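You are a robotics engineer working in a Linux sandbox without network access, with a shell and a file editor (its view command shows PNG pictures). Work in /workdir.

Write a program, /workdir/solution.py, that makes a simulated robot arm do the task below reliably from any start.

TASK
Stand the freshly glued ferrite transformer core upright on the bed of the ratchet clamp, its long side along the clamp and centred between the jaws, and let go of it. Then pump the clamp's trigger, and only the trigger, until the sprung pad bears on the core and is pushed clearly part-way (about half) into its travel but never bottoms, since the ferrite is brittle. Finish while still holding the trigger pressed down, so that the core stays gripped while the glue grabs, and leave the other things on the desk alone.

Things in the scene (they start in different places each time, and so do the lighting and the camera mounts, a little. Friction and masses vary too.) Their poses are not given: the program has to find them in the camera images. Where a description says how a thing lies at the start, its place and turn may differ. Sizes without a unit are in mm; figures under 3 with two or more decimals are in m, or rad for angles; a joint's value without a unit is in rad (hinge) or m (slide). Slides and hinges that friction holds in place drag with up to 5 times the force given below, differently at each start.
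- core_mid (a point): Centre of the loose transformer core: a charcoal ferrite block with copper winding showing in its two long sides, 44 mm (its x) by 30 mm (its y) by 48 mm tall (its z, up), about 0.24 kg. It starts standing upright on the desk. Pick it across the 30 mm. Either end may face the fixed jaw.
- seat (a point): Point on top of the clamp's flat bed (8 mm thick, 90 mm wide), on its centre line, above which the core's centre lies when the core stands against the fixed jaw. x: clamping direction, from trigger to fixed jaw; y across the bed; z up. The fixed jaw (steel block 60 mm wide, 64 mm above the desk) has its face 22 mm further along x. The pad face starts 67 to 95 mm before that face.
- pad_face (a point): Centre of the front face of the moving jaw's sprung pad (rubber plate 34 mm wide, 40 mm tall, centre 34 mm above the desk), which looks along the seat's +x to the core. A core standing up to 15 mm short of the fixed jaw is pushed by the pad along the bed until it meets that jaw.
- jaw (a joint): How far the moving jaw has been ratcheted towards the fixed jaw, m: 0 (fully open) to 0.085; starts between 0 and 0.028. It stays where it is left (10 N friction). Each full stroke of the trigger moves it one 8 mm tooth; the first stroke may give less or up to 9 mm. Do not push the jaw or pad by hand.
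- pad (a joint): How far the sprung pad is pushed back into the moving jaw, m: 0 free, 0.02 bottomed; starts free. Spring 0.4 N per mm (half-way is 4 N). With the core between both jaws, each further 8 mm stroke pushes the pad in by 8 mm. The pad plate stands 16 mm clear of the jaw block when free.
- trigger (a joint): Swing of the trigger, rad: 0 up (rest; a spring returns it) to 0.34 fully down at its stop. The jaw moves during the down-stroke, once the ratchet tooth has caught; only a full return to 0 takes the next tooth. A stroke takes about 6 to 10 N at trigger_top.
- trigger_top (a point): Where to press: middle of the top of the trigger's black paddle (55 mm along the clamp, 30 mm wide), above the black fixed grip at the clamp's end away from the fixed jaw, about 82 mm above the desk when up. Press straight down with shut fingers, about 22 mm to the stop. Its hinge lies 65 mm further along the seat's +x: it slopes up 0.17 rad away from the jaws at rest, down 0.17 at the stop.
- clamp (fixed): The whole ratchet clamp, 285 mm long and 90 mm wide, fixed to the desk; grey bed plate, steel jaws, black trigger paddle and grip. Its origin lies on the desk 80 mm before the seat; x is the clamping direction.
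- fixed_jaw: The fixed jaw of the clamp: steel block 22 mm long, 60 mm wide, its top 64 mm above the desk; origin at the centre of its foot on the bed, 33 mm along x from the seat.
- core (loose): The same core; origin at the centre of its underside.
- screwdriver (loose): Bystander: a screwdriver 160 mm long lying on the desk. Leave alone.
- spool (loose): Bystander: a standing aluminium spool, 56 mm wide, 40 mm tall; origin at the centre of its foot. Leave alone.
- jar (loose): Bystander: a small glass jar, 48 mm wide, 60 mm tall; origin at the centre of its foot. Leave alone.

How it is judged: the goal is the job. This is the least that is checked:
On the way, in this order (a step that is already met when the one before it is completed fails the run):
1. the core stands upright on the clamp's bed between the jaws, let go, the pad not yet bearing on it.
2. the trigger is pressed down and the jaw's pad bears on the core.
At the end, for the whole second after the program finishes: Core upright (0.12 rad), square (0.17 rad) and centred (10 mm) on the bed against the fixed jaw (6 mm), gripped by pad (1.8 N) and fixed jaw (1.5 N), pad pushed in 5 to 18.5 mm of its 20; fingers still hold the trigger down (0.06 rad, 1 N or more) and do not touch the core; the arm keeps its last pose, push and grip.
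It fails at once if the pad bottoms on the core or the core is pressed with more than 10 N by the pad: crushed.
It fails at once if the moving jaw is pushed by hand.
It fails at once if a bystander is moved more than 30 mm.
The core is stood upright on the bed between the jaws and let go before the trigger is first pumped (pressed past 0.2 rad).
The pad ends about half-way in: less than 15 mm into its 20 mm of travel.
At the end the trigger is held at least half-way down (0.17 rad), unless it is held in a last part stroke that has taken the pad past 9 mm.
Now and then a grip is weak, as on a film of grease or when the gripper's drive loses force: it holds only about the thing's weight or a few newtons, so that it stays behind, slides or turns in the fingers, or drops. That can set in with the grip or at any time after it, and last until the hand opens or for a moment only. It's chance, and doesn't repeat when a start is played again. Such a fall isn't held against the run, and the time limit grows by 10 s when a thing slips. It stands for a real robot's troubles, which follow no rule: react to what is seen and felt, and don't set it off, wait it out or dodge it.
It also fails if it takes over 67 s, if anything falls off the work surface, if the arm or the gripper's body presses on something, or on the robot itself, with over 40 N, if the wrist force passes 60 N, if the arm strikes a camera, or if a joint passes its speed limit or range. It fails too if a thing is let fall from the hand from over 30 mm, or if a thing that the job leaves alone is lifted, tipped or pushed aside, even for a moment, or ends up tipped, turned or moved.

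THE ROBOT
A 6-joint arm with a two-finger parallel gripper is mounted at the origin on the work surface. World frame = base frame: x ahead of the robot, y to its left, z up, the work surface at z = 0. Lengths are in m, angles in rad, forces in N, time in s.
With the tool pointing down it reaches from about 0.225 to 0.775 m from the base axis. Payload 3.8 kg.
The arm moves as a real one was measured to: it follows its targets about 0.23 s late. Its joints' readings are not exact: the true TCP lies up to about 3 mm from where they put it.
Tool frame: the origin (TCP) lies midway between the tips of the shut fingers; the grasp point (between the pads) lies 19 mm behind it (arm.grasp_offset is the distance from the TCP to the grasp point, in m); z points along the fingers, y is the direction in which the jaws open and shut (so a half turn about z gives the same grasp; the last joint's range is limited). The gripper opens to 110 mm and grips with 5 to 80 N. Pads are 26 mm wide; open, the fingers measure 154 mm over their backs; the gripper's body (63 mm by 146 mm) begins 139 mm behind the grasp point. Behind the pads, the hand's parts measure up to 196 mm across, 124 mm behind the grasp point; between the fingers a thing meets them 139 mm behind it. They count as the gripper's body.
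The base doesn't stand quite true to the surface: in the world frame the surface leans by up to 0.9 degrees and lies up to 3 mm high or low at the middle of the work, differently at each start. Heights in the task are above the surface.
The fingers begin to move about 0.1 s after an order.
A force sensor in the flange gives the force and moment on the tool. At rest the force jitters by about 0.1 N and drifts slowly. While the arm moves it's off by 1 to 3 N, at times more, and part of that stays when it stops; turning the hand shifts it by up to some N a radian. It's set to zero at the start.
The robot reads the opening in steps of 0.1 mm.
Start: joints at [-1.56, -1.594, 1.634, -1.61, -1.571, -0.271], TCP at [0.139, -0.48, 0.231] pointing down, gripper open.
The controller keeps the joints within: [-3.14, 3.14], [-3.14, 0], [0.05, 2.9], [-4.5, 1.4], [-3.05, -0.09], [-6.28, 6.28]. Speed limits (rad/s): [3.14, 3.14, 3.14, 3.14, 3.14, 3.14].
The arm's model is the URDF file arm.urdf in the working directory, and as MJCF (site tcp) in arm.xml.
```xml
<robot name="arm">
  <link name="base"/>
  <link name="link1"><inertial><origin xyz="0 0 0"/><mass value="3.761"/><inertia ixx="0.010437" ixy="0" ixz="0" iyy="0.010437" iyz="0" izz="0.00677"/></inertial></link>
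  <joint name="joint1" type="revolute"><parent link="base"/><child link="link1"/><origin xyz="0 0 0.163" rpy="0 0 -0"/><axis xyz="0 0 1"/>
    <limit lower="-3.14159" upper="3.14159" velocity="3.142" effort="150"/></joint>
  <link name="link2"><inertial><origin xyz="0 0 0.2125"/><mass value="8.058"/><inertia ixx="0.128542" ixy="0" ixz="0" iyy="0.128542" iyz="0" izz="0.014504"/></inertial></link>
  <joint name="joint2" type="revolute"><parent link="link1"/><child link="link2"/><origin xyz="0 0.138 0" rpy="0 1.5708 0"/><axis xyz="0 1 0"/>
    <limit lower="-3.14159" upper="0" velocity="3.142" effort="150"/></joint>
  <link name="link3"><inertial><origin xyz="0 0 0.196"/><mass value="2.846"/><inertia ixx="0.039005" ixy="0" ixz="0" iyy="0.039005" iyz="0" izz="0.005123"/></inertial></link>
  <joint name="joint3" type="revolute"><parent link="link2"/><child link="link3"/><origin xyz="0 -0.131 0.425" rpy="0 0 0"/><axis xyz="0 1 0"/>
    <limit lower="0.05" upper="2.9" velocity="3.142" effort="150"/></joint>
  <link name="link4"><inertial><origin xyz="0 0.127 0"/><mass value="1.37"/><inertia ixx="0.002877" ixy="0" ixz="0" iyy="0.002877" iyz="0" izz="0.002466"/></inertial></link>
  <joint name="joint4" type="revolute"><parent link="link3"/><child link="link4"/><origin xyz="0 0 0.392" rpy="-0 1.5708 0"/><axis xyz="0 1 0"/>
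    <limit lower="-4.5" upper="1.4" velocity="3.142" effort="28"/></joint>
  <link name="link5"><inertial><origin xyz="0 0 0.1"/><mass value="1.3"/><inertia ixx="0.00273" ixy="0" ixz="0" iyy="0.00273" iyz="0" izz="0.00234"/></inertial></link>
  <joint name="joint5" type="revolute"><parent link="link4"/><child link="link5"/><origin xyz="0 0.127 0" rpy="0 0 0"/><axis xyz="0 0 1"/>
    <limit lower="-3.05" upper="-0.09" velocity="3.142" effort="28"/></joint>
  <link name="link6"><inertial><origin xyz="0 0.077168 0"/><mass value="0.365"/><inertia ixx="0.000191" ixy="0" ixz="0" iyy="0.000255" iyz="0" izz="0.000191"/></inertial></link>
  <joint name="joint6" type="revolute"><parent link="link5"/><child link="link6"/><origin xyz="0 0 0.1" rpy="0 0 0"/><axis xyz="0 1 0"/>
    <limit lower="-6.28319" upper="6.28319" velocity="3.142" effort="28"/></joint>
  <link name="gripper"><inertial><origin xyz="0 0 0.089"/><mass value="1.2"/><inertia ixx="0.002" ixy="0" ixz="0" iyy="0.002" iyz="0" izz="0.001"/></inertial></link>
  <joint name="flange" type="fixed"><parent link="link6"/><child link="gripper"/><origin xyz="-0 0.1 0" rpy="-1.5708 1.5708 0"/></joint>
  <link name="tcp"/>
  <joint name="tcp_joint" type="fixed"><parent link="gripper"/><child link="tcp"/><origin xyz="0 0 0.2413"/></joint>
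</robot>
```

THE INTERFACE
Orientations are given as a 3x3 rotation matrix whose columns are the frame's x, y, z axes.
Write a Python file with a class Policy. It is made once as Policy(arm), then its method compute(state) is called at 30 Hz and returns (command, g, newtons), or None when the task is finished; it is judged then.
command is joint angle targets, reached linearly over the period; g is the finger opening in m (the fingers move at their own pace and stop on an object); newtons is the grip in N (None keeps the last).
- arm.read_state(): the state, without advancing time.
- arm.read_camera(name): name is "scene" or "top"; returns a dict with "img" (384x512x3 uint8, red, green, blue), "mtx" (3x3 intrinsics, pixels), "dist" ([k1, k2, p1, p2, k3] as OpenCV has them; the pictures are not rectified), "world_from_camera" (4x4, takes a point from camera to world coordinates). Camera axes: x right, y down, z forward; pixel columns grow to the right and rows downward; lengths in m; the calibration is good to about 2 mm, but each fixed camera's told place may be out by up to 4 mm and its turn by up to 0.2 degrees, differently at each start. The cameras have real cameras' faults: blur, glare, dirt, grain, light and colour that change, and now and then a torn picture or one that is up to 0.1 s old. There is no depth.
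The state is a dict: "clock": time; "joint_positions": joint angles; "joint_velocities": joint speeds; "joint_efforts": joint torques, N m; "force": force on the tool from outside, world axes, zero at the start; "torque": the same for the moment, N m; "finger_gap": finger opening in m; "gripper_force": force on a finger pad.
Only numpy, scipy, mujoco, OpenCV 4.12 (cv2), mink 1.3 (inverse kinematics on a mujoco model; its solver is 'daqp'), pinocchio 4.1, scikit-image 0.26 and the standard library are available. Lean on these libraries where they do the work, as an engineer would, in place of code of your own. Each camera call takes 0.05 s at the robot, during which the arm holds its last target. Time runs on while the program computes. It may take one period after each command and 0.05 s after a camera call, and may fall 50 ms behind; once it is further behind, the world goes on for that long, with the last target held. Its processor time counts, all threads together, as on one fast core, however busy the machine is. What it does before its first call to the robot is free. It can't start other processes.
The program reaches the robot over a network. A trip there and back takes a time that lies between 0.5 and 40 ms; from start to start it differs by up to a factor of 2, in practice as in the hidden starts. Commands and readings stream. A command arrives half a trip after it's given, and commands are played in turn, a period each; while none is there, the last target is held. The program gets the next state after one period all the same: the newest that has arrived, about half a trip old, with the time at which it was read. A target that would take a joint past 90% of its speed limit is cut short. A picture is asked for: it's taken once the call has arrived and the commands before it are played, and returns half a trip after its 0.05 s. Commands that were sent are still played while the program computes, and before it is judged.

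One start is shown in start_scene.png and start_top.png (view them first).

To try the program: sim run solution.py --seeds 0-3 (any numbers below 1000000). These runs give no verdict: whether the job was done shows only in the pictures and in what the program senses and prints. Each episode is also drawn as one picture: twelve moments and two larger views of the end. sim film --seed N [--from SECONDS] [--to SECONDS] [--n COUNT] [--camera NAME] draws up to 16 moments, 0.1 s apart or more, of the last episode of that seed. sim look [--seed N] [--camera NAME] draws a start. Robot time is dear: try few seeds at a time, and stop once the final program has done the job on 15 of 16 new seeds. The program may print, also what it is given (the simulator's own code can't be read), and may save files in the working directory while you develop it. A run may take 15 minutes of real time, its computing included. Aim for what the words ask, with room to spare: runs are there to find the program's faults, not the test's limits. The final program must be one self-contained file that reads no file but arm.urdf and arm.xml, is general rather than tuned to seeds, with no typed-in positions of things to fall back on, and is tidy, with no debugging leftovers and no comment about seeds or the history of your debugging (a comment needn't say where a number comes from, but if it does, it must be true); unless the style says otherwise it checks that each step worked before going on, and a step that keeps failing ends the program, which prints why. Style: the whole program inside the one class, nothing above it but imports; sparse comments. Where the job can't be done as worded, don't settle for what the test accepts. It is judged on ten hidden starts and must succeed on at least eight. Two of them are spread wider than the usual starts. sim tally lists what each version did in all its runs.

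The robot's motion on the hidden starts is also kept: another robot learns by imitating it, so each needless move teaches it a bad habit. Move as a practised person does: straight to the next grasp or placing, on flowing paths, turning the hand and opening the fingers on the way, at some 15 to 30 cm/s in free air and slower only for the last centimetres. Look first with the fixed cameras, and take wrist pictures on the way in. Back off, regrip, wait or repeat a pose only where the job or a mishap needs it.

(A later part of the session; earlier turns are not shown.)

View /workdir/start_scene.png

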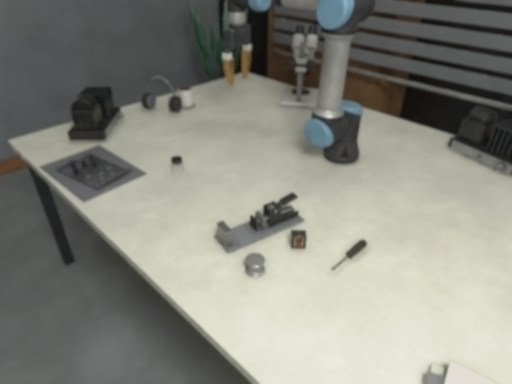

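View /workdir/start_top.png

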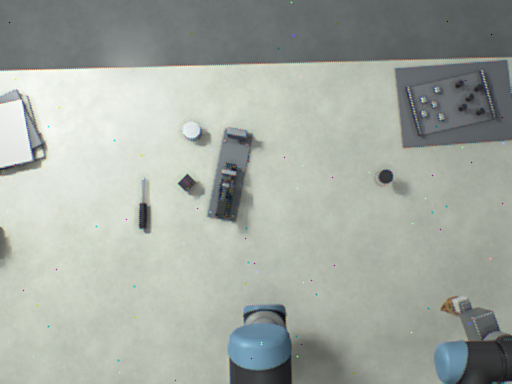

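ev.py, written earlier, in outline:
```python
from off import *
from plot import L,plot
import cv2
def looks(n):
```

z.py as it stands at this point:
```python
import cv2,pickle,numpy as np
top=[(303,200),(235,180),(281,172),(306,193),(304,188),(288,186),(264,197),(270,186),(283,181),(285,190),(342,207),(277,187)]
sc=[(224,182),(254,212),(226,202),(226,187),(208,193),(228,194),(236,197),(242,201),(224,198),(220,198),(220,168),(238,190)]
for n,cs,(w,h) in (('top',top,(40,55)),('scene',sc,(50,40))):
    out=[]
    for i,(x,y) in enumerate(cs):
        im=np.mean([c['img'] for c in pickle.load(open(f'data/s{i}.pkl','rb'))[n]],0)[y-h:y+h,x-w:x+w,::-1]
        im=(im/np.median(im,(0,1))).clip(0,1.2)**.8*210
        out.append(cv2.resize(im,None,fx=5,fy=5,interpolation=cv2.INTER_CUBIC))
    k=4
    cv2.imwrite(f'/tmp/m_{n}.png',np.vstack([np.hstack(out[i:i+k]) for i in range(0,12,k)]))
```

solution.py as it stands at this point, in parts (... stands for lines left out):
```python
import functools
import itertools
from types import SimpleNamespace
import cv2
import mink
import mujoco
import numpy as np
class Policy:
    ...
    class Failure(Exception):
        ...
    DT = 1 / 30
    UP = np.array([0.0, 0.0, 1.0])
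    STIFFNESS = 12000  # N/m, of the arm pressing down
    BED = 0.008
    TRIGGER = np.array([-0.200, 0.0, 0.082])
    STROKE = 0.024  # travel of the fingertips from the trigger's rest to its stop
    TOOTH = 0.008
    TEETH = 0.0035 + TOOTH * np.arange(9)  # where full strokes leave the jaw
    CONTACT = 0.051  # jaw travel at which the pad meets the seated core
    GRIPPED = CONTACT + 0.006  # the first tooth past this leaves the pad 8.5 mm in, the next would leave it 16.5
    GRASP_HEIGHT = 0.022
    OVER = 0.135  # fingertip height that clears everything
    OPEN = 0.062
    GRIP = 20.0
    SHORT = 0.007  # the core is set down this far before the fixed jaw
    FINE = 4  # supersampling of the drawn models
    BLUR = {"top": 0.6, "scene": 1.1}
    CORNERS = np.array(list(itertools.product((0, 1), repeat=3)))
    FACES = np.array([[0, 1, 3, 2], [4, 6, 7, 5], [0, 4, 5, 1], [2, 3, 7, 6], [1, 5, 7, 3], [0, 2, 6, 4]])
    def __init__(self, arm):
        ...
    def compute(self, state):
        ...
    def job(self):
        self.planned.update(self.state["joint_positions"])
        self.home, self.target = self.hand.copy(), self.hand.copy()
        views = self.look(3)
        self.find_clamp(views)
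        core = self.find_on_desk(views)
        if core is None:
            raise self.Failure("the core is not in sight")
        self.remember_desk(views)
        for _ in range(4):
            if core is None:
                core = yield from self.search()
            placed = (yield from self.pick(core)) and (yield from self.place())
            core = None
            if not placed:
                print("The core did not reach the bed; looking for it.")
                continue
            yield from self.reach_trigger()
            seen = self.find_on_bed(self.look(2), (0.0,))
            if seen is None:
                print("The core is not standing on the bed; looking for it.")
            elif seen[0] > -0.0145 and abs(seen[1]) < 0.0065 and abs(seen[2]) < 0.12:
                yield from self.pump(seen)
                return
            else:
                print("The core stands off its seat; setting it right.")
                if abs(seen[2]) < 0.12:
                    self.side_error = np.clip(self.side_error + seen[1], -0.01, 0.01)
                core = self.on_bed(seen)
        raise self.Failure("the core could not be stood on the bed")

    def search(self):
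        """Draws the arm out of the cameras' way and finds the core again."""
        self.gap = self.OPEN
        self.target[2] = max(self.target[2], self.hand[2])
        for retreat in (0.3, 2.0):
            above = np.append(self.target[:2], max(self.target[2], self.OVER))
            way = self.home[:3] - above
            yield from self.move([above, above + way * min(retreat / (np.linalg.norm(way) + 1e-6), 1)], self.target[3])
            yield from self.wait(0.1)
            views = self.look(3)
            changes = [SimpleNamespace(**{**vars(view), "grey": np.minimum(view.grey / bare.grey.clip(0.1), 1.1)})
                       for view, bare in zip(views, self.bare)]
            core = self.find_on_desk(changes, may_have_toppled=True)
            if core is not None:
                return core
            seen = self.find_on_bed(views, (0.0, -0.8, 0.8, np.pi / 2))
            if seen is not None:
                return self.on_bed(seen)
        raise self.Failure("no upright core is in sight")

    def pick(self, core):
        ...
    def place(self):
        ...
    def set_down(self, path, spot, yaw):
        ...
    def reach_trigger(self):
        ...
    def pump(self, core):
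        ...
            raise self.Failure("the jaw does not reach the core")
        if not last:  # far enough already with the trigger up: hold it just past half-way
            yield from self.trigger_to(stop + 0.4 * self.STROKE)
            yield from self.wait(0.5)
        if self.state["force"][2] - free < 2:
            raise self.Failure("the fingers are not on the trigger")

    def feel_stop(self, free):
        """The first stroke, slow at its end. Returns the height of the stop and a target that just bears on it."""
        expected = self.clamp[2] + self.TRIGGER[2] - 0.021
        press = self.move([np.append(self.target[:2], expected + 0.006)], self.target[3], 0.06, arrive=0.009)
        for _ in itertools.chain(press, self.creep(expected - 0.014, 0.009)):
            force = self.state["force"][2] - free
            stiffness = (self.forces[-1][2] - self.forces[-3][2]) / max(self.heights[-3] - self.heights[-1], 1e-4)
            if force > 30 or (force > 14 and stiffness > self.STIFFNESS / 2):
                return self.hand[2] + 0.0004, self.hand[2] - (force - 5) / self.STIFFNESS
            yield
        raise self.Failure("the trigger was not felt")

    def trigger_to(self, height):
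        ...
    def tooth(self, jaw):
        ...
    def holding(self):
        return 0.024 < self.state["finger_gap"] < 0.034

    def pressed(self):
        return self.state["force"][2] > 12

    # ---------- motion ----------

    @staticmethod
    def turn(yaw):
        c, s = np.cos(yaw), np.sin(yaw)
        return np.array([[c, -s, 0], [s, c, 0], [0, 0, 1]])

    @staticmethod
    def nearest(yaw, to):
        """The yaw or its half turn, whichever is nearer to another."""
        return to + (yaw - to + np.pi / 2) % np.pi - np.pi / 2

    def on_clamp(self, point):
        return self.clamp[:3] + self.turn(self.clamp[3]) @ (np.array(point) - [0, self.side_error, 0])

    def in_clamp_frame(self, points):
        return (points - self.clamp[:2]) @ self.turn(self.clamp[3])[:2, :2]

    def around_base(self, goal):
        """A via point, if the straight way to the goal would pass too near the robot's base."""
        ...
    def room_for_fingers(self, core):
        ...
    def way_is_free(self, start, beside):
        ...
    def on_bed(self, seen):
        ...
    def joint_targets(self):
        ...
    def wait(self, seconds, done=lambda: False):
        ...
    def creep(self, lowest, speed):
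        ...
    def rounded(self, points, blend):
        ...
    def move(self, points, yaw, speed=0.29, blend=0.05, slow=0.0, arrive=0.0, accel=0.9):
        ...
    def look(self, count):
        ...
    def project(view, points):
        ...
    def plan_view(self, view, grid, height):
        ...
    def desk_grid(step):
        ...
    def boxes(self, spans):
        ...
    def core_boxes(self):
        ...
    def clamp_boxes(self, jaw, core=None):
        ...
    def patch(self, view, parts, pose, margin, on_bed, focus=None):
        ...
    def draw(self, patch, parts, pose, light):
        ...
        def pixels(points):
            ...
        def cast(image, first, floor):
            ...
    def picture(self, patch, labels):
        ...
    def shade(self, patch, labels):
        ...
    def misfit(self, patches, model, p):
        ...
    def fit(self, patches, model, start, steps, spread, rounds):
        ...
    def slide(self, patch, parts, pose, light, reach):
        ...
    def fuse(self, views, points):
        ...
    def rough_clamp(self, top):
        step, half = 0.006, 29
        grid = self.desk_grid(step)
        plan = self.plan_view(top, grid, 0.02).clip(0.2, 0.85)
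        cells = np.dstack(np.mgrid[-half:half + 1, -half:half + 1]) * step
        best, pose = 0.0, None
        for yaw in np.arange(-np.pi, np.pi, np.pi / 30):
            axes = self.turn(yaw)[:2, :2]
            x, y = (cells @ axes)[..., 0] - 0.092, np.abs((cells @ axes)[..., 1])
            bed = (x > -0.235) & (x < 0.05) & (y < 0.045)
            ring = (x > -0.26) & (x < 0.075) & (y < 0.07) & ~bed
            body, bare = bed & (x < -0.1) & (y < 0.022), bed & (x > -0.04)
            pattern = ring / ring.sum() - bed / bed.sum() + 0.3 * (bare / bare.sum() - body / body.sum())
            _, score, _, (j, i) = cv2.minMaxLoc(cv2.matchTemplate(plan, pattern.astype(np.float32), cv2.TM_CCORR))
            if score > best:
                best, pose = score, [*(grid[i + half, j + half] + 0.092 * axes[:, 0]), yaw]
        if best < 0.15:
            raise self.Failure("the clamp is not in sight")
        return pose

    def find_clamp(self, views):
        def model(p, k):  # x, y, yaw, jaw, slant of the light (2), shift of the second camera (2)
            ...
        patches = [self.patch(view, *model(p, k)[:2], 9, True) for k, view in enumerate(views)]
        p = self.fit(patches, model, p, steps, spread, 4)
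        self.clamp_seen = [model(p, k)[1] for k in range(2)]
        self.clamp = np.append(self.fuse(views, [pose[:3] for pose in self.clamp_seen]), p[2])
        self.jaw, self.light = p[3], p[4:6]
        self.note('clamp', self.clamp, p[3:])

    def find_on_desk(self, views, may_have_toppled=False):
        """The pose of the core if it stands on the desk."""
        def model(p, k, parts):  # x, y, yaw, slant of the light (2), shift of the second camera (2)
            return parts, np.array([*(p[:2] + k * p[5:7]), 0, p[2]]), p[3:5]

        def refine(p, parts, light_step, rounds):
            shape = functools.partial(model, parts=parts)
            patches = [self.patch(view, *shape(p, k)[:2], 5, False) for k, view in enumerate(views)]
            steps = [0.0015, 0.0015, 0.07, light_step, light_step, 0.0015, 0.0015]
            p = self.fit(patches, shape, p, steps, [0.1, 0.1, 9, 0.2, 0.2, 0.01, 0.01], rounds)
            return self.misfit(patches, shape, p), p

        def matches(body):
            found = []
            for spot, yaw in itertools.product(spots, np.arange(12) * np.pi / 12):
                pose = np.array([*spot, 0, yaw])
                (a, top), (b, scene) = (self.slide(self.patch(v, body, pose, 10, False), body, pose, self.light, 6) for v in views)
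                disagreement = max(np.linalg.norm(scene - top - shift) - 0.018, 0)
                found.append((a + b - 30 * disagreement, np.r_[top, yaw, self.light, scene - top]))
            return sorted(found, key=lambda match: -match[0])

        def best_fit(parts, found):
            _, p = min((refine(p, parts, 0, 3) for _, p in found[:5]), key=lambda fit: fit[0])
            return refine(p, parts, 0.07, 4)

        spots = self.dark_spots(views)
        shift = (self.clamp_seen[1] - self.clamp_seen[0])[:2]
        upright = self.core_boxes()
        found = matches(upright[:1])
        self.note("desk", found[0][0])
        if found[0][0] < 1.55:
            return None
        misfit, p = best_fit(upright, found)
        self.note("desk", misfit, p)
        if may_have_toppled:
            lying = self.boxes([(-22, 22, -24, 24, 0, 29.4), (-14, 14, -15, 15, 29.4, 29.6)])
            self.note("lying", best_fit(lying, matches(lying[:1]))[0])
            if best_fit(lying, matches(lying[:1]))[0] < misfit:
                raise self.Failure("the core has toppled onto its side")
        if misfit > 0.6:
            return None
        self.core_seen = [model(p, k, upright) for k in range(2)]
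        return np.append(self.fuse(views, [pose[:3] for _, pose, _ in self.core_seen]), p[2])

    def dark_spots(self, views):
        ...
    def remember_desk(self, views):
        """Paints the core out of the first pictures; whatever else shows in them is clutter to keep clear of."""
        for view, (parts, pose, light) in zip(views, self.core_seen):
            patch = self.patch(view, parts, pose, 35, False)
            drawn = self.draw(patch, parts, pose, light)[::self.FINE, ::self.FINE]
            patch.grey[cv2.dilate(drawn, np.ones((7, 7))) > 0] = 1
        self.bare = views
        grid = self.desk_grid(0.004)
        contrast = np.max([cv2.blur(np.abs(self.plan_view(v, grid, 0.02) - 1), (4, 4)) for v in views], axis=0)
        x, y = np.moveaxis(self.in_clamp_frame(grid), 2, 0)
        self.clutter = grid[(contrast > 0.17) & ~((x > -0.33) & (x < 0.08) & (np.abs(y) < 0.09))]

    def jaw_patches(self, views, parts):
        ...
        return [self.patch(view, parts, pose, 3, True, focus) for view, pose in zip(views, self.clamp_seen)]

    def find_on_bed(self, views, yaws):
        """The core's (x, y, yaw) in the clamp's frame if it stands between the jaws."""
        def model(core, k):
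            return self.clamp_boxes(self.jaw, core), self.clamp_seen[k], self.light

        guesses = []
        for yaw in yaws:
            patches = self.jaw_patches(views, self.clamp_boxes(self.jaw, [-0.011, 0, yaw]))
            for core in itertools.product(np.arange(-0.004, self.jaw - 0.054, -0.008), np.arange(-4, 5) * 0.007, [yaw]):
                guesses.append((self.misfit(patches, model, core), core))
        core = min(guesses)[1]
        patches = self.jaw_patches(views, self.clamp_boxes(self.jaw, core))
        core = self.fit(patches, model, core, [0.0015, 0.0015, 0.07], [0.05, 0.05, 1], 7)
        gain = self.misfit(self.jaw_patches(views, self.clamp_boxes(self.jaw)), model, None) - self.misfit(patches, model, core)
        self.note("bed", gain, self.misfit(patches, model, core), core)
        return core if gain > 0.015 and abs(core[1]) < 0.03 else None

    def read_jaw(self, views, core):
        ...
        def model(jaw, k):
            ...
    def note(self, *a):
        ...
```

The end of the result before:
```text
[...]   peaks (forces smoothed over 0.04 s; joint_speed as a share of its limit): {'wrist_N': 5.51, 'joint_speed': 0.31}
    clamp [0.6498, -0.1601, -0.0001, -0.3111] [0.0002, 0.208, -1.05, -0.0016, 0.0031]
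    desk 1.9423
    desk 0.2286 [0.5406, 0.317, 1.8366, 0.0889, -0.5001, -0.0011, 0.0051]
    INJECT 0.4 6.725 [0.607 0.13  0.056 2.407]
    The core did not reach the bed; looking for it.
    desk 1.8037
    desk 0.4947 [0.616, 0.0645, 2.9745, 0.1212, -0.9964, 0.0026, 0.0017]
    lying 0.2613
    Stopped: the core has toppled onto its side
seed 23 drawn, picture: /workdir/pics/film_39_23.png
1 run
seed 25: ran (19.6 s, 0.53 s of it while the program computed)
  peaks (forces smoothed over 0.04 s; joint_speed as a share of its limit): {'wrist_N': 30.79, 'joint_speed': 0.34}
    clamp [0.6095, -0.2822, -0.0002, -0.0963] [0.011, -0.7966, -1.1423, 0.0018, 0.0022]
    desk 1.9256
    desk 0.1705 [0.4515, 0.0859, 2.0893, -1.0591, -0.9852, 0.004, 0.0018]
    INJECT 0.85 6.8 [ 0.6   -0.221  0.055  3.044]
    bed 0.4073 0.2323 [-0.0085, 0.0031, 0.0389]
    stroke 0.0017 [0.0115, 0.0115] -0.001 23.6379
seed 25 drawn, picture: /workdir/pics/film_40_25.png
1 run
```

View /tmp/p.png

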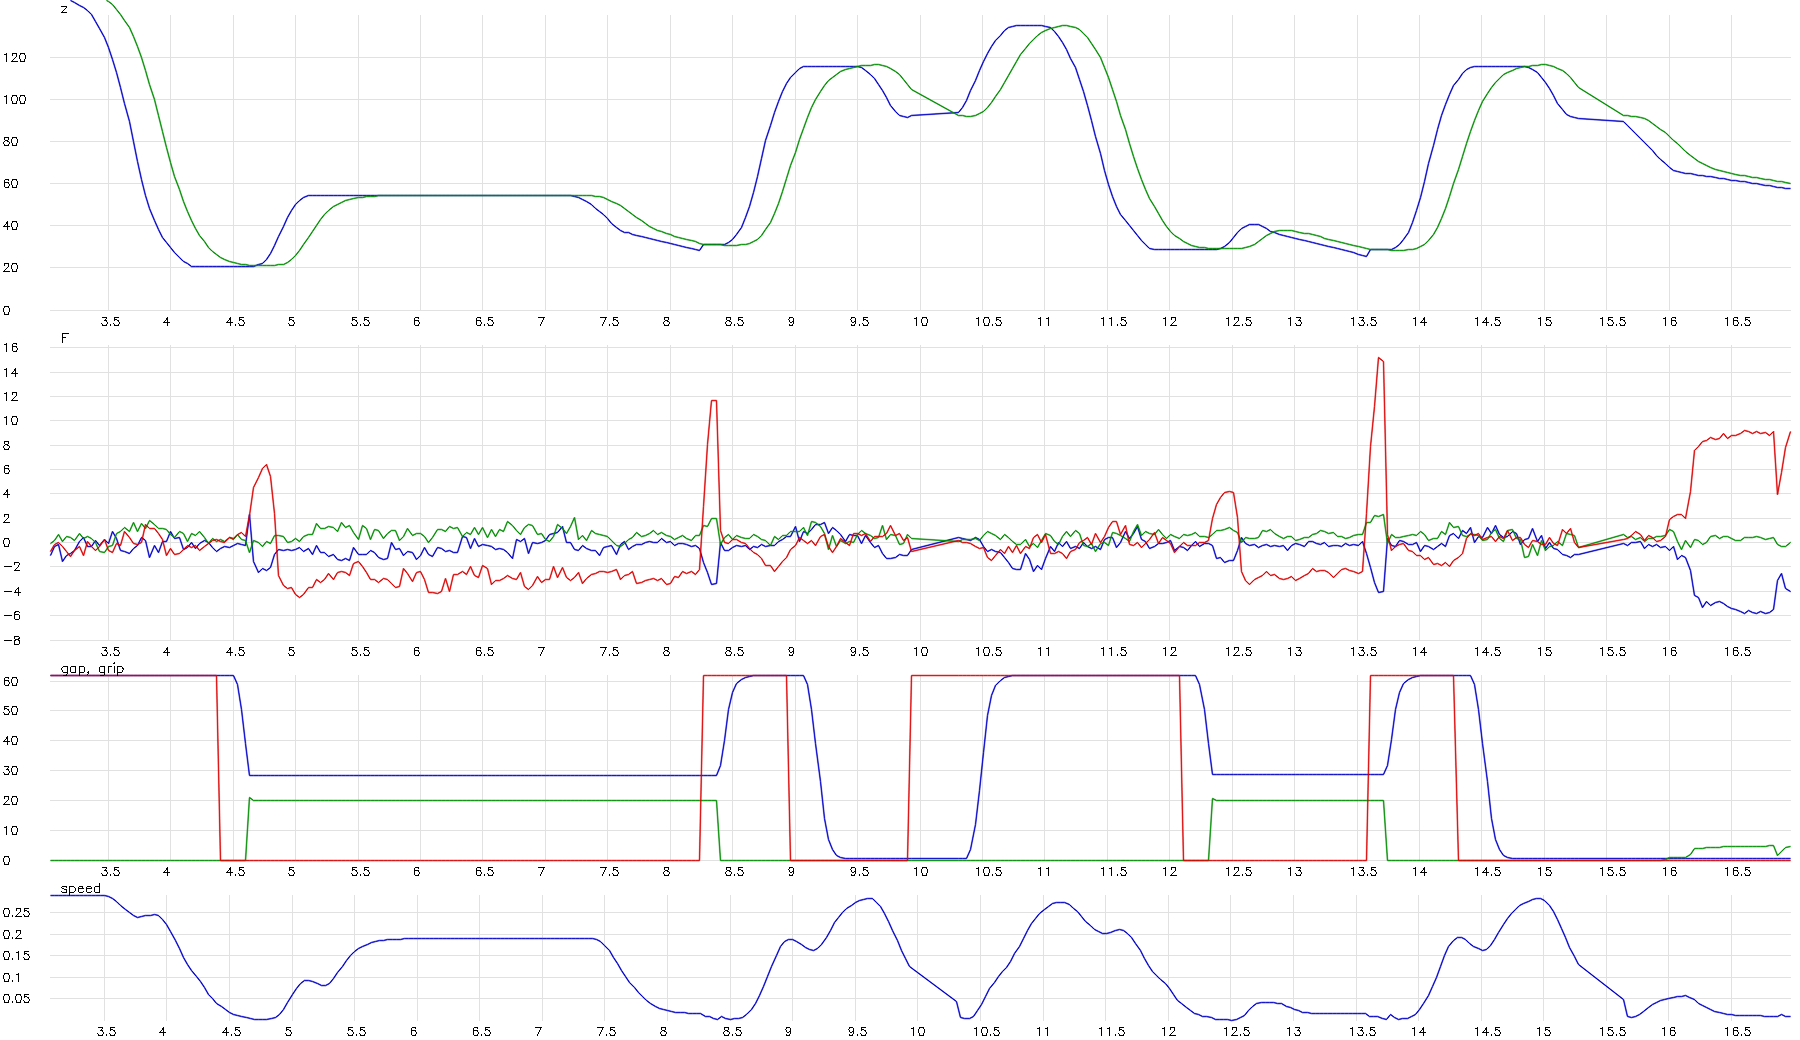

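```bash
cd /workdir; python3 - <<'E'
import re
s=open('solution.py').read()
def rep(a,b):
    global s
    assert s.count(a)==1,(a,s.count(a)); s=s.replace(a,b)
s=re.sub(r"\n *self\.note\(.*","",s)
s=s[:s.index("\n    def note(")]
rep("""        self.find_clamp(views)
        core = self.find_on_desk(views)
""","""        self.find_clamp(views)
        core = self.find_on_desk(self.less(views, self.clamp_pictures(views)))
""")
rep("""            changes = [SimpleNamespace(**{**vars(view), "grey": np.minimum(view.grey / bare.grey.clip(0.1), 1.1)})
                       for view, bare in zip(views, self.bare)]
            core = self.find_on_desk(changes, may_have_toppled=True)
""","""            core = self.find_on_desk(self.less(views, self.bare), may_have_toppled=True)
""")
rep("        self.bare = views\n","        self.bare = [view.grey for view in views]\n")
rep("""    @staticmethod
    def project(""",'''    @staticmethod
    def less(views, backgrounds):
        """The views with what is already accounted for divided out."""
        return [SimpleNamespace(**{**vars(view), "grey": np.minimum(view.grey / known.clip(0.1), 1.1)})
                for view, known in zip(views, backgrounds)]

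    @staticmethod
    def project(''')
rep("    def find_on_desk(",'''    def clamp_pictures(self, views):
        """What each camera would see of the fitted clamp on a bare desk."""
        parts = self.clamp_boxes(self.jaw)
        for view, pose in zip(views, self.clamp_seen):
            patch = self.patch(view, parts, pose, 5, True)
            labels = self.draw(patch, parts, pose, self.light)
            self.shade(patch, labels)
            patch.shades[:2] = 1
            image, (x, y), (h, w) = np.ones_like(view.grey), patch.lo, patch.grey.shape
            image[y:y + h, x:x + w] = self.picture(patch, labels)
            yield image

    def find_on_desk(''')
rep("best < 0.15","best < 0.1")
rep("""                yield from self.pump(seen)
                return
""","""                yield from self.pump(seen)
                self.report()
                return
""")
rep("    def feel_stop(",'''    def report(self):
        seen = self.find_on_bed(self.look(2), (0.0,))
        if seen is None or seen[0] < -0.005 or abs(seen[1]) > 0.009 or abs(seen[2]) > 0.16:
            raise self.Failure("the core is not seen squarely against the fixed jaw")
        print(f"Clamped: pad {1000 * (self.jaw - self.CONTACT):.1f} mm in, core {1000 * seen[1]:+.1f} mm off centre "
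              f"and turned {seen[2]:+.2f} rad, trigger held with {self.state['force'][2]:.0f} N.")

    def feel_stop(''')
rep("""            for core in itertools.product(np.arange(-0.004, self.jaw - 0.054, -0.008), np.arange(-4, 5) * 0.007, [yaw]):""",
"""            for core in itertools.product(along, np.arange(-4, 5) * 0.007, [yaw]):""")
rep("""        guesses = []
        for yaw in yaws:""","""        along = np.arange(-0.003, min(self.jaw - self.CONTACT, 0) - 0.004, -0.008)
        guesses = []
        for yaw in yaws:""")
rep("self.clamp_boxes(self.jaw, [-0.011, 0, yaw])","self.clamp_boxes(self.jaw, [along.mean(), 0, yaw])")
open('solution.py','w').write(s)
E
cat > ev4.py <<'E'
from ev import *
def start(d):
    P=Policy(Arm(d)); P.target=np.array([.139,-.48,.231,0]); v=P.look(3); P.find_clamp(v); c=P.find_on_desk(P.less(v,P.clamp_pictures(v))); return P,c
for n,i in [('j23',3),('j25',3),('j25',2),('k1',0),('d15',0)]:
    P,c=start(looks(n)[i][0]); print(n,P.clamp.round(3),round(P.jaw,4),c)
for i in range(14): print(i,start(pickle.load(open(f'data/s{i}.pkl','rb')))[1].round(3))
for n in 'b0 b2 b3 d14 d15 d16 d17 d18 d19 d20 d21 i22 k1 k25 k26'.split():
    ls=looks(n); P,c=start(ls[0][0]); P.jaw=.0595; P.arm=Arm(ls[-1][0]); P.target=ls[-1][1]; print(n,P.find_on_bed(P.look(1),(0.,)).round(4))
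E
export OMP_NUM_THREADS=1 OPENBLAS_NUM_THREADS=1; python3 ev4.py; sed -n 1,345p solution.py; awk 'length>125' solution.py
```

```text
j23 [ 0.65  -0.16  -0.    -0.301] 0.0002 [ 0.64399787 -0.0773162  -0.00019828  2.66235366]
j25 [ 0.61  -0.281 -0.    -0.082] 0.0098 [ 0.598464   -0.19867837 -0.00057371 -0.11620169]
j25 [ 0.609 -0.282 -0.    -0.089] 0.0111 [ 0.5596665  -0.10701655 -0.00044378  2.73012552]
k1 [ 0.675  0.09  -0.001  0.364] 0.0228 [ 0.47913989  0.16180169 -0.00068173  0.74506906]
d15 [ 0.612 -0.069 -0.001 -0.36 ] 0.0092 [ 0.51894159  0.12554475 -0.00091401  1.51875952]
0 [0.563 0.305 0.001 2.805]
1 [ 0.479  0.162 -0.001  0.744]
2 [0.494 0.29  0.    0.125]
3 [ 0.329  0.26  -0.001  2.045]
4 [0.5   0.318 0.001 1.911]
5 [0.531 0.295 0.    2.69 ]
6 [0.534 0.251 0.    1.837]
7 [0.454 0.356 0.    1.43 ]
8 [ 0.51   0.234 -0.001  2.739]
9 [ 0.568  0.277 -0.     0.092]
10 [ 0.437  0.211 -0.     2.674]
11 [ 0.382  0.333 -0.001  1.96 ]
12 [ 0.562  0.174 -0.     0.722]
13 [0.465 0.38  0.001 0.189]
b0 [ 0.0012 -0.0025  0.0032]
b2 [-0.0006  0.0003 -0.0256]
b3 [-0.0018 -0.0062  0.0573]
d14 [-0.0006  0.0018 -0.1026]
d15 [-0.0003  0.0002 -0.0154]
d16 [-0.0009 -0.0061  0.0011]
d17 [ 0.0006 -0.0016  0.0049]
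d18 [-0.0031 -0.0018 -0.0304]
d19 [-0.001   0.0024 -0.0239]
d20 [ 0.0012 -0.0054 -0.0558]
d21 [-0.0034  0.0049  0.0147]
i22 [-0.0002  0.0011 -0.0622]
import functools
import itertools
from types import SimpleNamespace

import cv2
import mink
import mujoco
import numpy as np


class Policy:
    """Stands the core in the ratchet clamp, then pumps the trigger until the pad is about half-way in.

    A pose is (x, y, z, yaw). The clamp's frame has its origin on the desk below the seat.
    """

    class Failure(Exception):
        pass

    DT = 1 / 30
    UP = np.array([0.0, 0.0, 1.0])
    STIFFNESS = 12000  # N/m, of the arm pressing down

    BED = 0.008
    TRIGGER = np.array([-0.200, 0.0, 0.082])
    STROKE = 0.024  # travel of the fingertips from the trigger's rest to its stop
    TOOTH = 0.008
    TEETH = 0.0035 + TOOTH * np.arange(9)  # where full strokes leave the jaw
    CONTACT = 0.051  # jaw travel at which the pad meets the seated core
    GRIPPED = CONTACT + 0.006  # the first tooth past this leaves the pad 8.5 mm in, the next would leave it 16.5

    GRASP_HEIGHT = 0.022
    OVER = 0.135  # fingertip height that clears everything
    OPEN = 0.062
    GRIP = 20.0
    SHORT = 0.007  # the core is set down this far before the fixed jaw

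    FINE = 4  # supersampling of the drawn models
    BLUR = {"top": 0.6, "scene": 1.1}
    CORNERS = np.array(list(itertools.product((0, 1), repeat=3)))
    FACES = np.array([[0, 1, 3, 2], [4, 6, 7, 5], [0, 4, 5, 1], [2, 3, 7, 6], [1, 5, 7, 3], [0, 2, 6, 4]])

    def __init__(self, arm):
        cv2.setNumThreads(1)
        self.arm = arm
        model = mujoco.MjModel.from_xml_path("arm.xml")
        self.planned = mink.Configuration(model)
        self.measured = mink.Configuration(model)
        self.task = mink.FrameTask("tcp", "site", position_cost=1.0, orientation_cost=0.5)
        self.gap = self.OPEN
        self.side_error = 0.0  # how far across the bed the hand lands from where it aims
        self.heights, self.forces = [], []  # of the hand, at every step
        self.script = self.job()

    def compute(self, state):
        self.state = state
        self.measured.update(state["joint_positions"])
        tcp = self.measured.get_transform_frame_to_world("tcp", "site").as_matrix()
        self.hand = np.append(tcp[:3, 3], np.arctan2(tcp[1, 0], tcp[0, 0]))
        self.heights.append(self.hand[2])
        self.forces.append(np.array(state["force"]))
        try:
            next(self.script)
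        except StopIteration:
            return None
        except self.Failure as why:
            print("Stopped:", why)
            return None
        return self.joint_targets(), self.gap, self.GRIP

    # ---------- the job ----------

    def job(self):
        self.planned.update(self.state["joint_positions"])
        self.home, self.target = self.hand.copy(), self.hand.copy()
        views = self.look(3)
        self.find_clamp(views)
        core = self.find_on_desk(self.less(views, self.clamp_pictures(views)))
        if core is None:
            raise self.Failure("the core is not in sight")
        self.remember_desk(views)
        for _ in range(4):
            if core is None:
                core = yield from self.search()
            placed = (yield from self.pick(core)) and (yield from self.place())
            core = None
            if not placed:
                print("The core did not reach the bed; looking for it.")
                continue
            yield from self.reach_trigger()
            seen = self.find_on_bed(self.look(2), (0.0,))
            if seen is None:
                print("The core is not standing on the bed; looking for it.")
            elif seen[0] > -0.0145 and abs(seen[1]) < 0.0065 and abs(seen[2]) < 0.12:
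                yield from self.pump(seen)
                self.report()
                return
            else:
                print("The core stands off its seat; setting it right.")
                if abs(seen[2]) < 0.12:
                    self.side_error = np.clip(self.side_error + seen[1], -0.01, 0.01)
                core = self.on_bed(seen)
        raise self.Failure("the core could not be stood on the bed")

    def search(self):
        """Draws the arm out of the cameras' way and finds the core again."""
        self.gap = self.OPEN
        self.target[2] = max(self.target[2], self.hand[2])
        for retreat in (0.3, 2.0):
            above = np.append(self.target[:2], max(self.target[2], self.OVER))
            way = self.home[:3] - above
            yield from self.move([above, above + way * min(retreat / (np.linalg.norm(way) + 1e-6), 1)], self.target[3])
            yield from self.wait(0.1)
            views = self.look(3)
            core = self.find_on_desk(self.less(views, self.bare), may_have_toppled=True)
            if core is not None:
                return core
            seen = self.find_on_bed(views, (0.0, -0.8, 0.8, np.pi / 2))
            if seen is not None:
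                return self.on_bed(seen)
        raise self.Failure("no upright core is in sight")

    def pick(self, core):
        if not self.room_for_fingers(core):
            raise self.Failure("the core has landed where the clamp leaves no room for the fingers")
        final_yaw = self.nearest(self.clamp[3], self.target[3])
        grasp = core[:3] + self.GRASP_HEIGHT * self.UP
        rise = [np.append(self.target[:2], self.OVER)] if self.target[2] < self.OVER - 0.01 else []
        path = [*rise, *self.around_base(grasp), np.append(grasp[:2], self.OVER), grasp]
        self.gap = self.OPEN
        for _ in self.move(path, self.nearest(core[3], final_yaw), blend=0.07, slow=0.015):
            if self.pressed():
                break
            yield
        yield from self.wait(1.0, lambda: np.linalg.norm(self.hand[:3] - grasp) < 0.005 or self.pressed())
        if self.pressed():
            return False
        self.gap = 0.0
        yield from self.wait(0.8, lambda: self.state["finger_gap"] < 0.033)
        yield from self.wait(0.07)
        if self.state["finger_gap"] > 0.04:
            raise self.Failure("the core has toppled: it is too wide in the fingers")
        return self.holding()

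    def place(self):
        """Brings the core into the gap from the side and lowers it onto the bed. False if it is lost or blocked."""
        start = self.target.copy()
        height = self.BED + self.GRASP_HEIGHT
        spot = self.on_clamp([-self.SHORT, 0, height])
        x, y = self.in_clamp_frame(start[:2])
        if -0.06 < x < 0.01 and abs(y) < 0.04:
            corners, level = [start, spot], 0.012
        else:
            middle = -min((self.CONTACT - self.jaw) / 2, 0.014)
            beside = self.on_clamp([middle, np.sign(y) * min(abs(y) + abs(x - middle) / 3, 0.11), height])
            corners = [start, beside, self.on_clamp([middle, 0, height])]
            level = 0.026 if self.way_is_free(start, beside) else 0.075  # low, a dropped core stays upright
        path = [np.append(corner[:2], spot[2] + level) for corner in corners]
        rests = yield from self.set_down(path, spot, self.nearest(self.clamp[3], start[3]))
        if not self.holding():
            return False
        if not rests:
            self.target[:3] = self.hand[:3]
            yield from self.set_down([np.append(p[:2], self.OVER) for p in (self.hand, start)], start[:3], start[3])
        self.gap = self.OPEN
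        yield from self.wait(0.2)
        return rests

    def set_down(self, path, spot, yaw):
        """Follows the path, then feels its way down. False if the core is lost or runs into something."""
        first = len(self.forces)
        blend = [np.clip(path[0][2] - self.target[2] - 0.022, 0.008, 0.05)] + [0.05] * (len(path) - 1)  # lift first
        carry = self.move([*path, spot + 0.008 * self.UP], yaw, 0.19, blend, slow=0.012, arrive=0.015, accel=0.7)
        for _ in itertools.chain(carry, self.creep(spot[2] - 0.012, 0.015)):
            if not self.holding():
                return False
            if len(self.forces) > first + 18:
                push = self.forces[-1] - np.median(self.forces[-10:], axis=0)
                if push[2] > 5 and np.linalg.norm(self.hand[:2] - spot[:2]) < 0.02 and self.hand[2] < spot[2] + 0.035:
                    self.target[2] = self.hand[2]
                    return True
                if np.linalg.norm(push) > 12:
                    return False
            yield
        return True

    def reach_trigger(self):
        top = self.on_clamp(self.TRIGGER)
        clear = self.target[2] + 0.035
        path = [np.append(self.target[:2], top[2] + 0.035), top + 0.035 * self.UP, top + 0.011 * self.UP]
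        for _ in self.move(path, self.target[3], blend=0.04):
            if self.hand[2] > clear:
                self.gap = 0.0
            yield

    def pump(self, core):
        """Counts the strokes that catch a tooth, checks the count against the pictures, and ends holding the last."""
        free = np.median(self.forces[-8:], axis=0)[2]
        first = len(self.forces)
        stop, down = yield from self.feel_stop(free)
        up = stop + self.STROKE + 0.006
        votes, misses = [self.jaw], 0
        for stroke in range(14):
            last = self.jaw + self.TOOTH > self.GRIPPED
            yield from self.wait(0.35) if last else self.trigger_to(up)
            caught = [z for z, force in zip(self.heights[first:], self.forces[first:]) if force[2] - free > 5.5]
            advance = self.TOOTH * np.clip((max(caught, default=stop) - stop) / (self.STROKE - 0.004), 0, 1)
            if stroke > 0 and advance < self.TOOTH / 2:
                misses += 1
            if misses > 3:
                raise self.Failure("the ratchet does not catch")
            votes = [self.tooth(vote + advance) for vote in votes[-2:]] + [self.read_jaw(self.look(1), core)]
            self.jaw = self.tooth(np.median(votes))
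            if self.jaw > self.GRIPPED:
                break
            if last:
                yield from self.trigger_to(up)
            yield from self.wait(0.15 * (misses + last))
            first = len(self.forces) + 3
            yield from self.trigger_to(down)
            yield from self.wait(0.13)
        else:
            raise self.Failure("the jaw does not reach the core")
        if not last:  # far enough already with the trigger up: hold it just past half-way
            yield from self.trigger_to(stop + 0.4 * self.STROKE)
            yield from self.wait(0.5)
        if self.state["force"][2] - free < 2:
            raise self.Failure("the fingers are not on the trigger")

    def report(self):
        seen = self.find_on_bed(self.look(2), (0.0,))
        if seen is None or seen[0] < -0.005 or abs(seen[1]) > 0.009 or abs(seen[2]) > 0.16:
            raise self.Failure("the core is not seen squarely against the fixed jaw")
        print(f"Clamped: pad {1000 * (self.jaw - self.CONTACT):.1f} mm in, core {1000 * seen[1]:+.1f} mm off centre "
              f"and turned {seen[2]:+.2f} rad, trigger held with {self.state['force'][2]:.0f} N.")

    def feel_stop(self, free):
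        """The first stroke, slow at its end. Returns the height of the stop and a target that just bears on it."""
        expected = self.clamp[2] + self.TRIGGER[2] - 0.021
        press = self.move([np.append(self.target[:2], expected + 0.006)], self.target[3], 0.06, arrive=0.009)
        for _ in itertools.chain(press, self.creep(expected - 0.014, 0.009)):
            force = self.state["force"][2] - free
            stiffness = (self.forces[-1][2] - self.forces[-3][2]) / max(self.heights[-3] - self.heights[-1], 1e-4)
            if force > 30 or (force > 14 and stiffness > self.STIFFNESS / 2):
                return self.hand[2] + 0.0004, self.hand[2] - (force - 5) / self.STIFFNESS
            yield
        raise self.Failure("the trigger was not felt")

    def trigger_to(self, height):
        yield from self.move([np.append(self.target[:2], height)], self.target[3], speed=0.1, accel=0.6)

    def tooth(self, jaw):
        return self.TEETH[np.abs(self.TEETH - jaw).argmin()]

    def holding(self):
        return 0.024 < self.state["finger_gap"] < 0.034

    def pressed(self):
        return self.state["force"][2] > 12

    # ---------- motion ----------

    @staticmethod
    def turn(yaw):
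        c, s = np.cos(yaw), np.sin(yaw)
        return np.array([[c, -s, 0], [s, c, 0], [0, 0, 1]])

    @staticmethod
    def nearest(yaw, to):
        """The yaw or its half turn, whichever is nearer to another."""
        return to + (yaw - to + np.pi / 2) % np.pi - np.pi / 2

    def on_clamp(self, point):
        return self.clamp[:3] + self.turn(self.clamp[3]) @ (np.array(point) - [0, self.side_error, 0])

    def in_clamp_frame(self, points):
        return (points - self.clamp[:2]) @ self.turn(self.clamp[3])[:2, :2]

    def around_base(self, goal):
        """A via point, if the straight way to the goal would pass too near the robot's base."""
        line = np.linspace(self.target[:2], goal[:2], 30)
        radius = np.linalg.norm(line, axis=1)
        k = radius.argmin()
        return [np.append(line[k] / radius[k] * 0.3, 0.18)] if radius[k] < 0.24 and 0 < k < 29 else []

    def room_for_fingers(self, core):
        corners = np.array(list(itertools.product((-0.013, 0, 0.013), (-0.042, -0.031, 0.031, 0.042))))
        corners = self.in_clamp_frame(core[:2] + corners @ self.turn(core[3])[:2, :2].T)[:, None]
        tall = self.clamp_boxes(self.jaw)[1:, :, :2]
        return not ((corners > tall.min(1) - 0.003) & (corners < tall.max(1) + 0.003)).all(2).any()

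    def way_is_free(self, start, beside):
        """Whether the core can go from its start to beside the gap, and on into it, without being lifted high."""
        way = np.linspace(start[:2], beside[:2], 50)
        x, y = self.in_clamp_frame(way).T
        if ((np.abs(y) < 0.065) & (np.abs(x - x[-1]) > 0.01)).any():
            return False
        way = np.vstack([way[np.linalg.norm(way - start[:2], axis=1) > 0.02], np.linspace(beside[:2], self.clamp[:2], 10)])
        return not (np.linalg.norm(way[:, None] - self.clutter, axis=2) < 0.045).any()

    def on_bed(self, seen):
        return np.append(self.on_clamp([*seen[:2], self.BED]), self.clamp[3] + seen[2])

    def joint_targets(self):
        down = mink.SO3.from_matrix(self.turn(self.target[3]) @ np.diag([1.0, -1.0, -1.0]))
        self.task.set_target(mink.SE3.from_rotation_and_translation(down, self.target[:3]))
        for _ in range(2):
            self.planned.integrate_inplace(mink.solve_ik(self.planned, [self.task], 1.0, "daqp", 1e-8), 1.0)
        return self.planned.q.copy()

    def wait(self, seconds, done=lambda: False):
        for _ in range(round(seconds / self.DT)):
            if done():
                return
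            yield

    def creep(self, lowest, speed):
        while self.target[2] > lowest:
            self.target[2] -= speed * self.DT
            yield

    def rounded(self, points, blend):
        """The polyline from the present target through the points with its corners rounded, and its arc length."""
        points = np.array([self.target[:3], *points])
        t = np.linspace(0, 1, 40)[:, None]
        path = [points[:1]]
        for k, reach in enumerate(np.broadcast_to(blend, len(points) - 2), 1):
            a, b = points[k - 1] - points[k], points[k + 1] - points[k]
            a *= min(0.8 if k == 1 else 0.5, reach / (np.linalg.norm(a) + 1e-9))
            b *= min(0.8 if k == len(points) - 2 else 0.5, reach / (np.linalg.norm(b) + 1e-9))
            path.append(points[k] + a * (1 - t) ** 2 + b * t**2)
        path = np.vstack([*path, points[-1:]])
        along = np.append(0, np.cumsum(np.linalg.norm(np.diff(path, axis=0), axis=1)))
        s = np.linspace(0, along[-1], 300)
        return np.column_stack([np.interp(s, along, axis) for axis in path.T]), s

    def move(self, points, yaw, speed=0.29, blend=0.05, slow=0.0, arrive=0.0, accel=0.9):
        """One flowing move; the hand turns on the way, and the last `slow` metres are taken gently."""
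        path, s = self.rounded(points, blend)
        ds = max(s[1], 1e-7)
        phase = np.clip(s / max(s[-1] - 0.12, 0.6 * s[-1], 1e-7), 0, 1)
        yaws = self.target[3] + (yaw - self.target[3]) * phase**2 * (3 - 2 * phase)
        bend = np.linalg.norm(np.gradient(np.gradient(path, ds, axis=0), ds, axis=0), axis=1)
        v = np.minimum(speed, np.sqrt(accel / (bend + 1e-6)))
        v = np.minimum(v, 1.8 / (np.abs(np.gradient(yaws, ds)) + 1e-6))
            views.append(SimpleNamespace(name=name, grey=grey, eye=pose[:3, 3], matrix=shot["mtx"] @ np.linalg.inv(pose)[:3]))
        p = self.fit([self.patch(views[0], *model(p, 0)[:2], 7, True)], model, p, [0.003, 0.003, 0.02, 0, 0, 0, 0, 0], spread, 3)
        p = min((np.r_[p[:3], jaw, p[4:]] for jaw in np.arange(0, 0.036, 0.003)), key=lambda q: self.misfit(patches, model, q))
                (a, top), (b, scene) = (self.slide(self.patch(v, body, pose, 10, False), body, pose, self.light, 6) for v in views)
        gain = self.misfit(self.jaw_patches(views, self.clamp_boxes(self.jaw)), model, None) - self.misfit(patches, model, core)
Traceback (most recent call last):
  File "/workdir/ev4.py", line 8, in <module>
    ls=looks(n); P,c=start(ls[0][0]); P.jaw=.0595; P.arm=Arm(ls[-1][0]); P.target=ls[-1][1]; print(n,P.find_on_bed(P.look(1),(0.,)).round(4))
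                                                                                                     ^^^^^^^^^^^^^^^^^^^^^^^^^^^^^^^^^^^^
AttributeError: 'NoneType' object has no attribute 'round'
```

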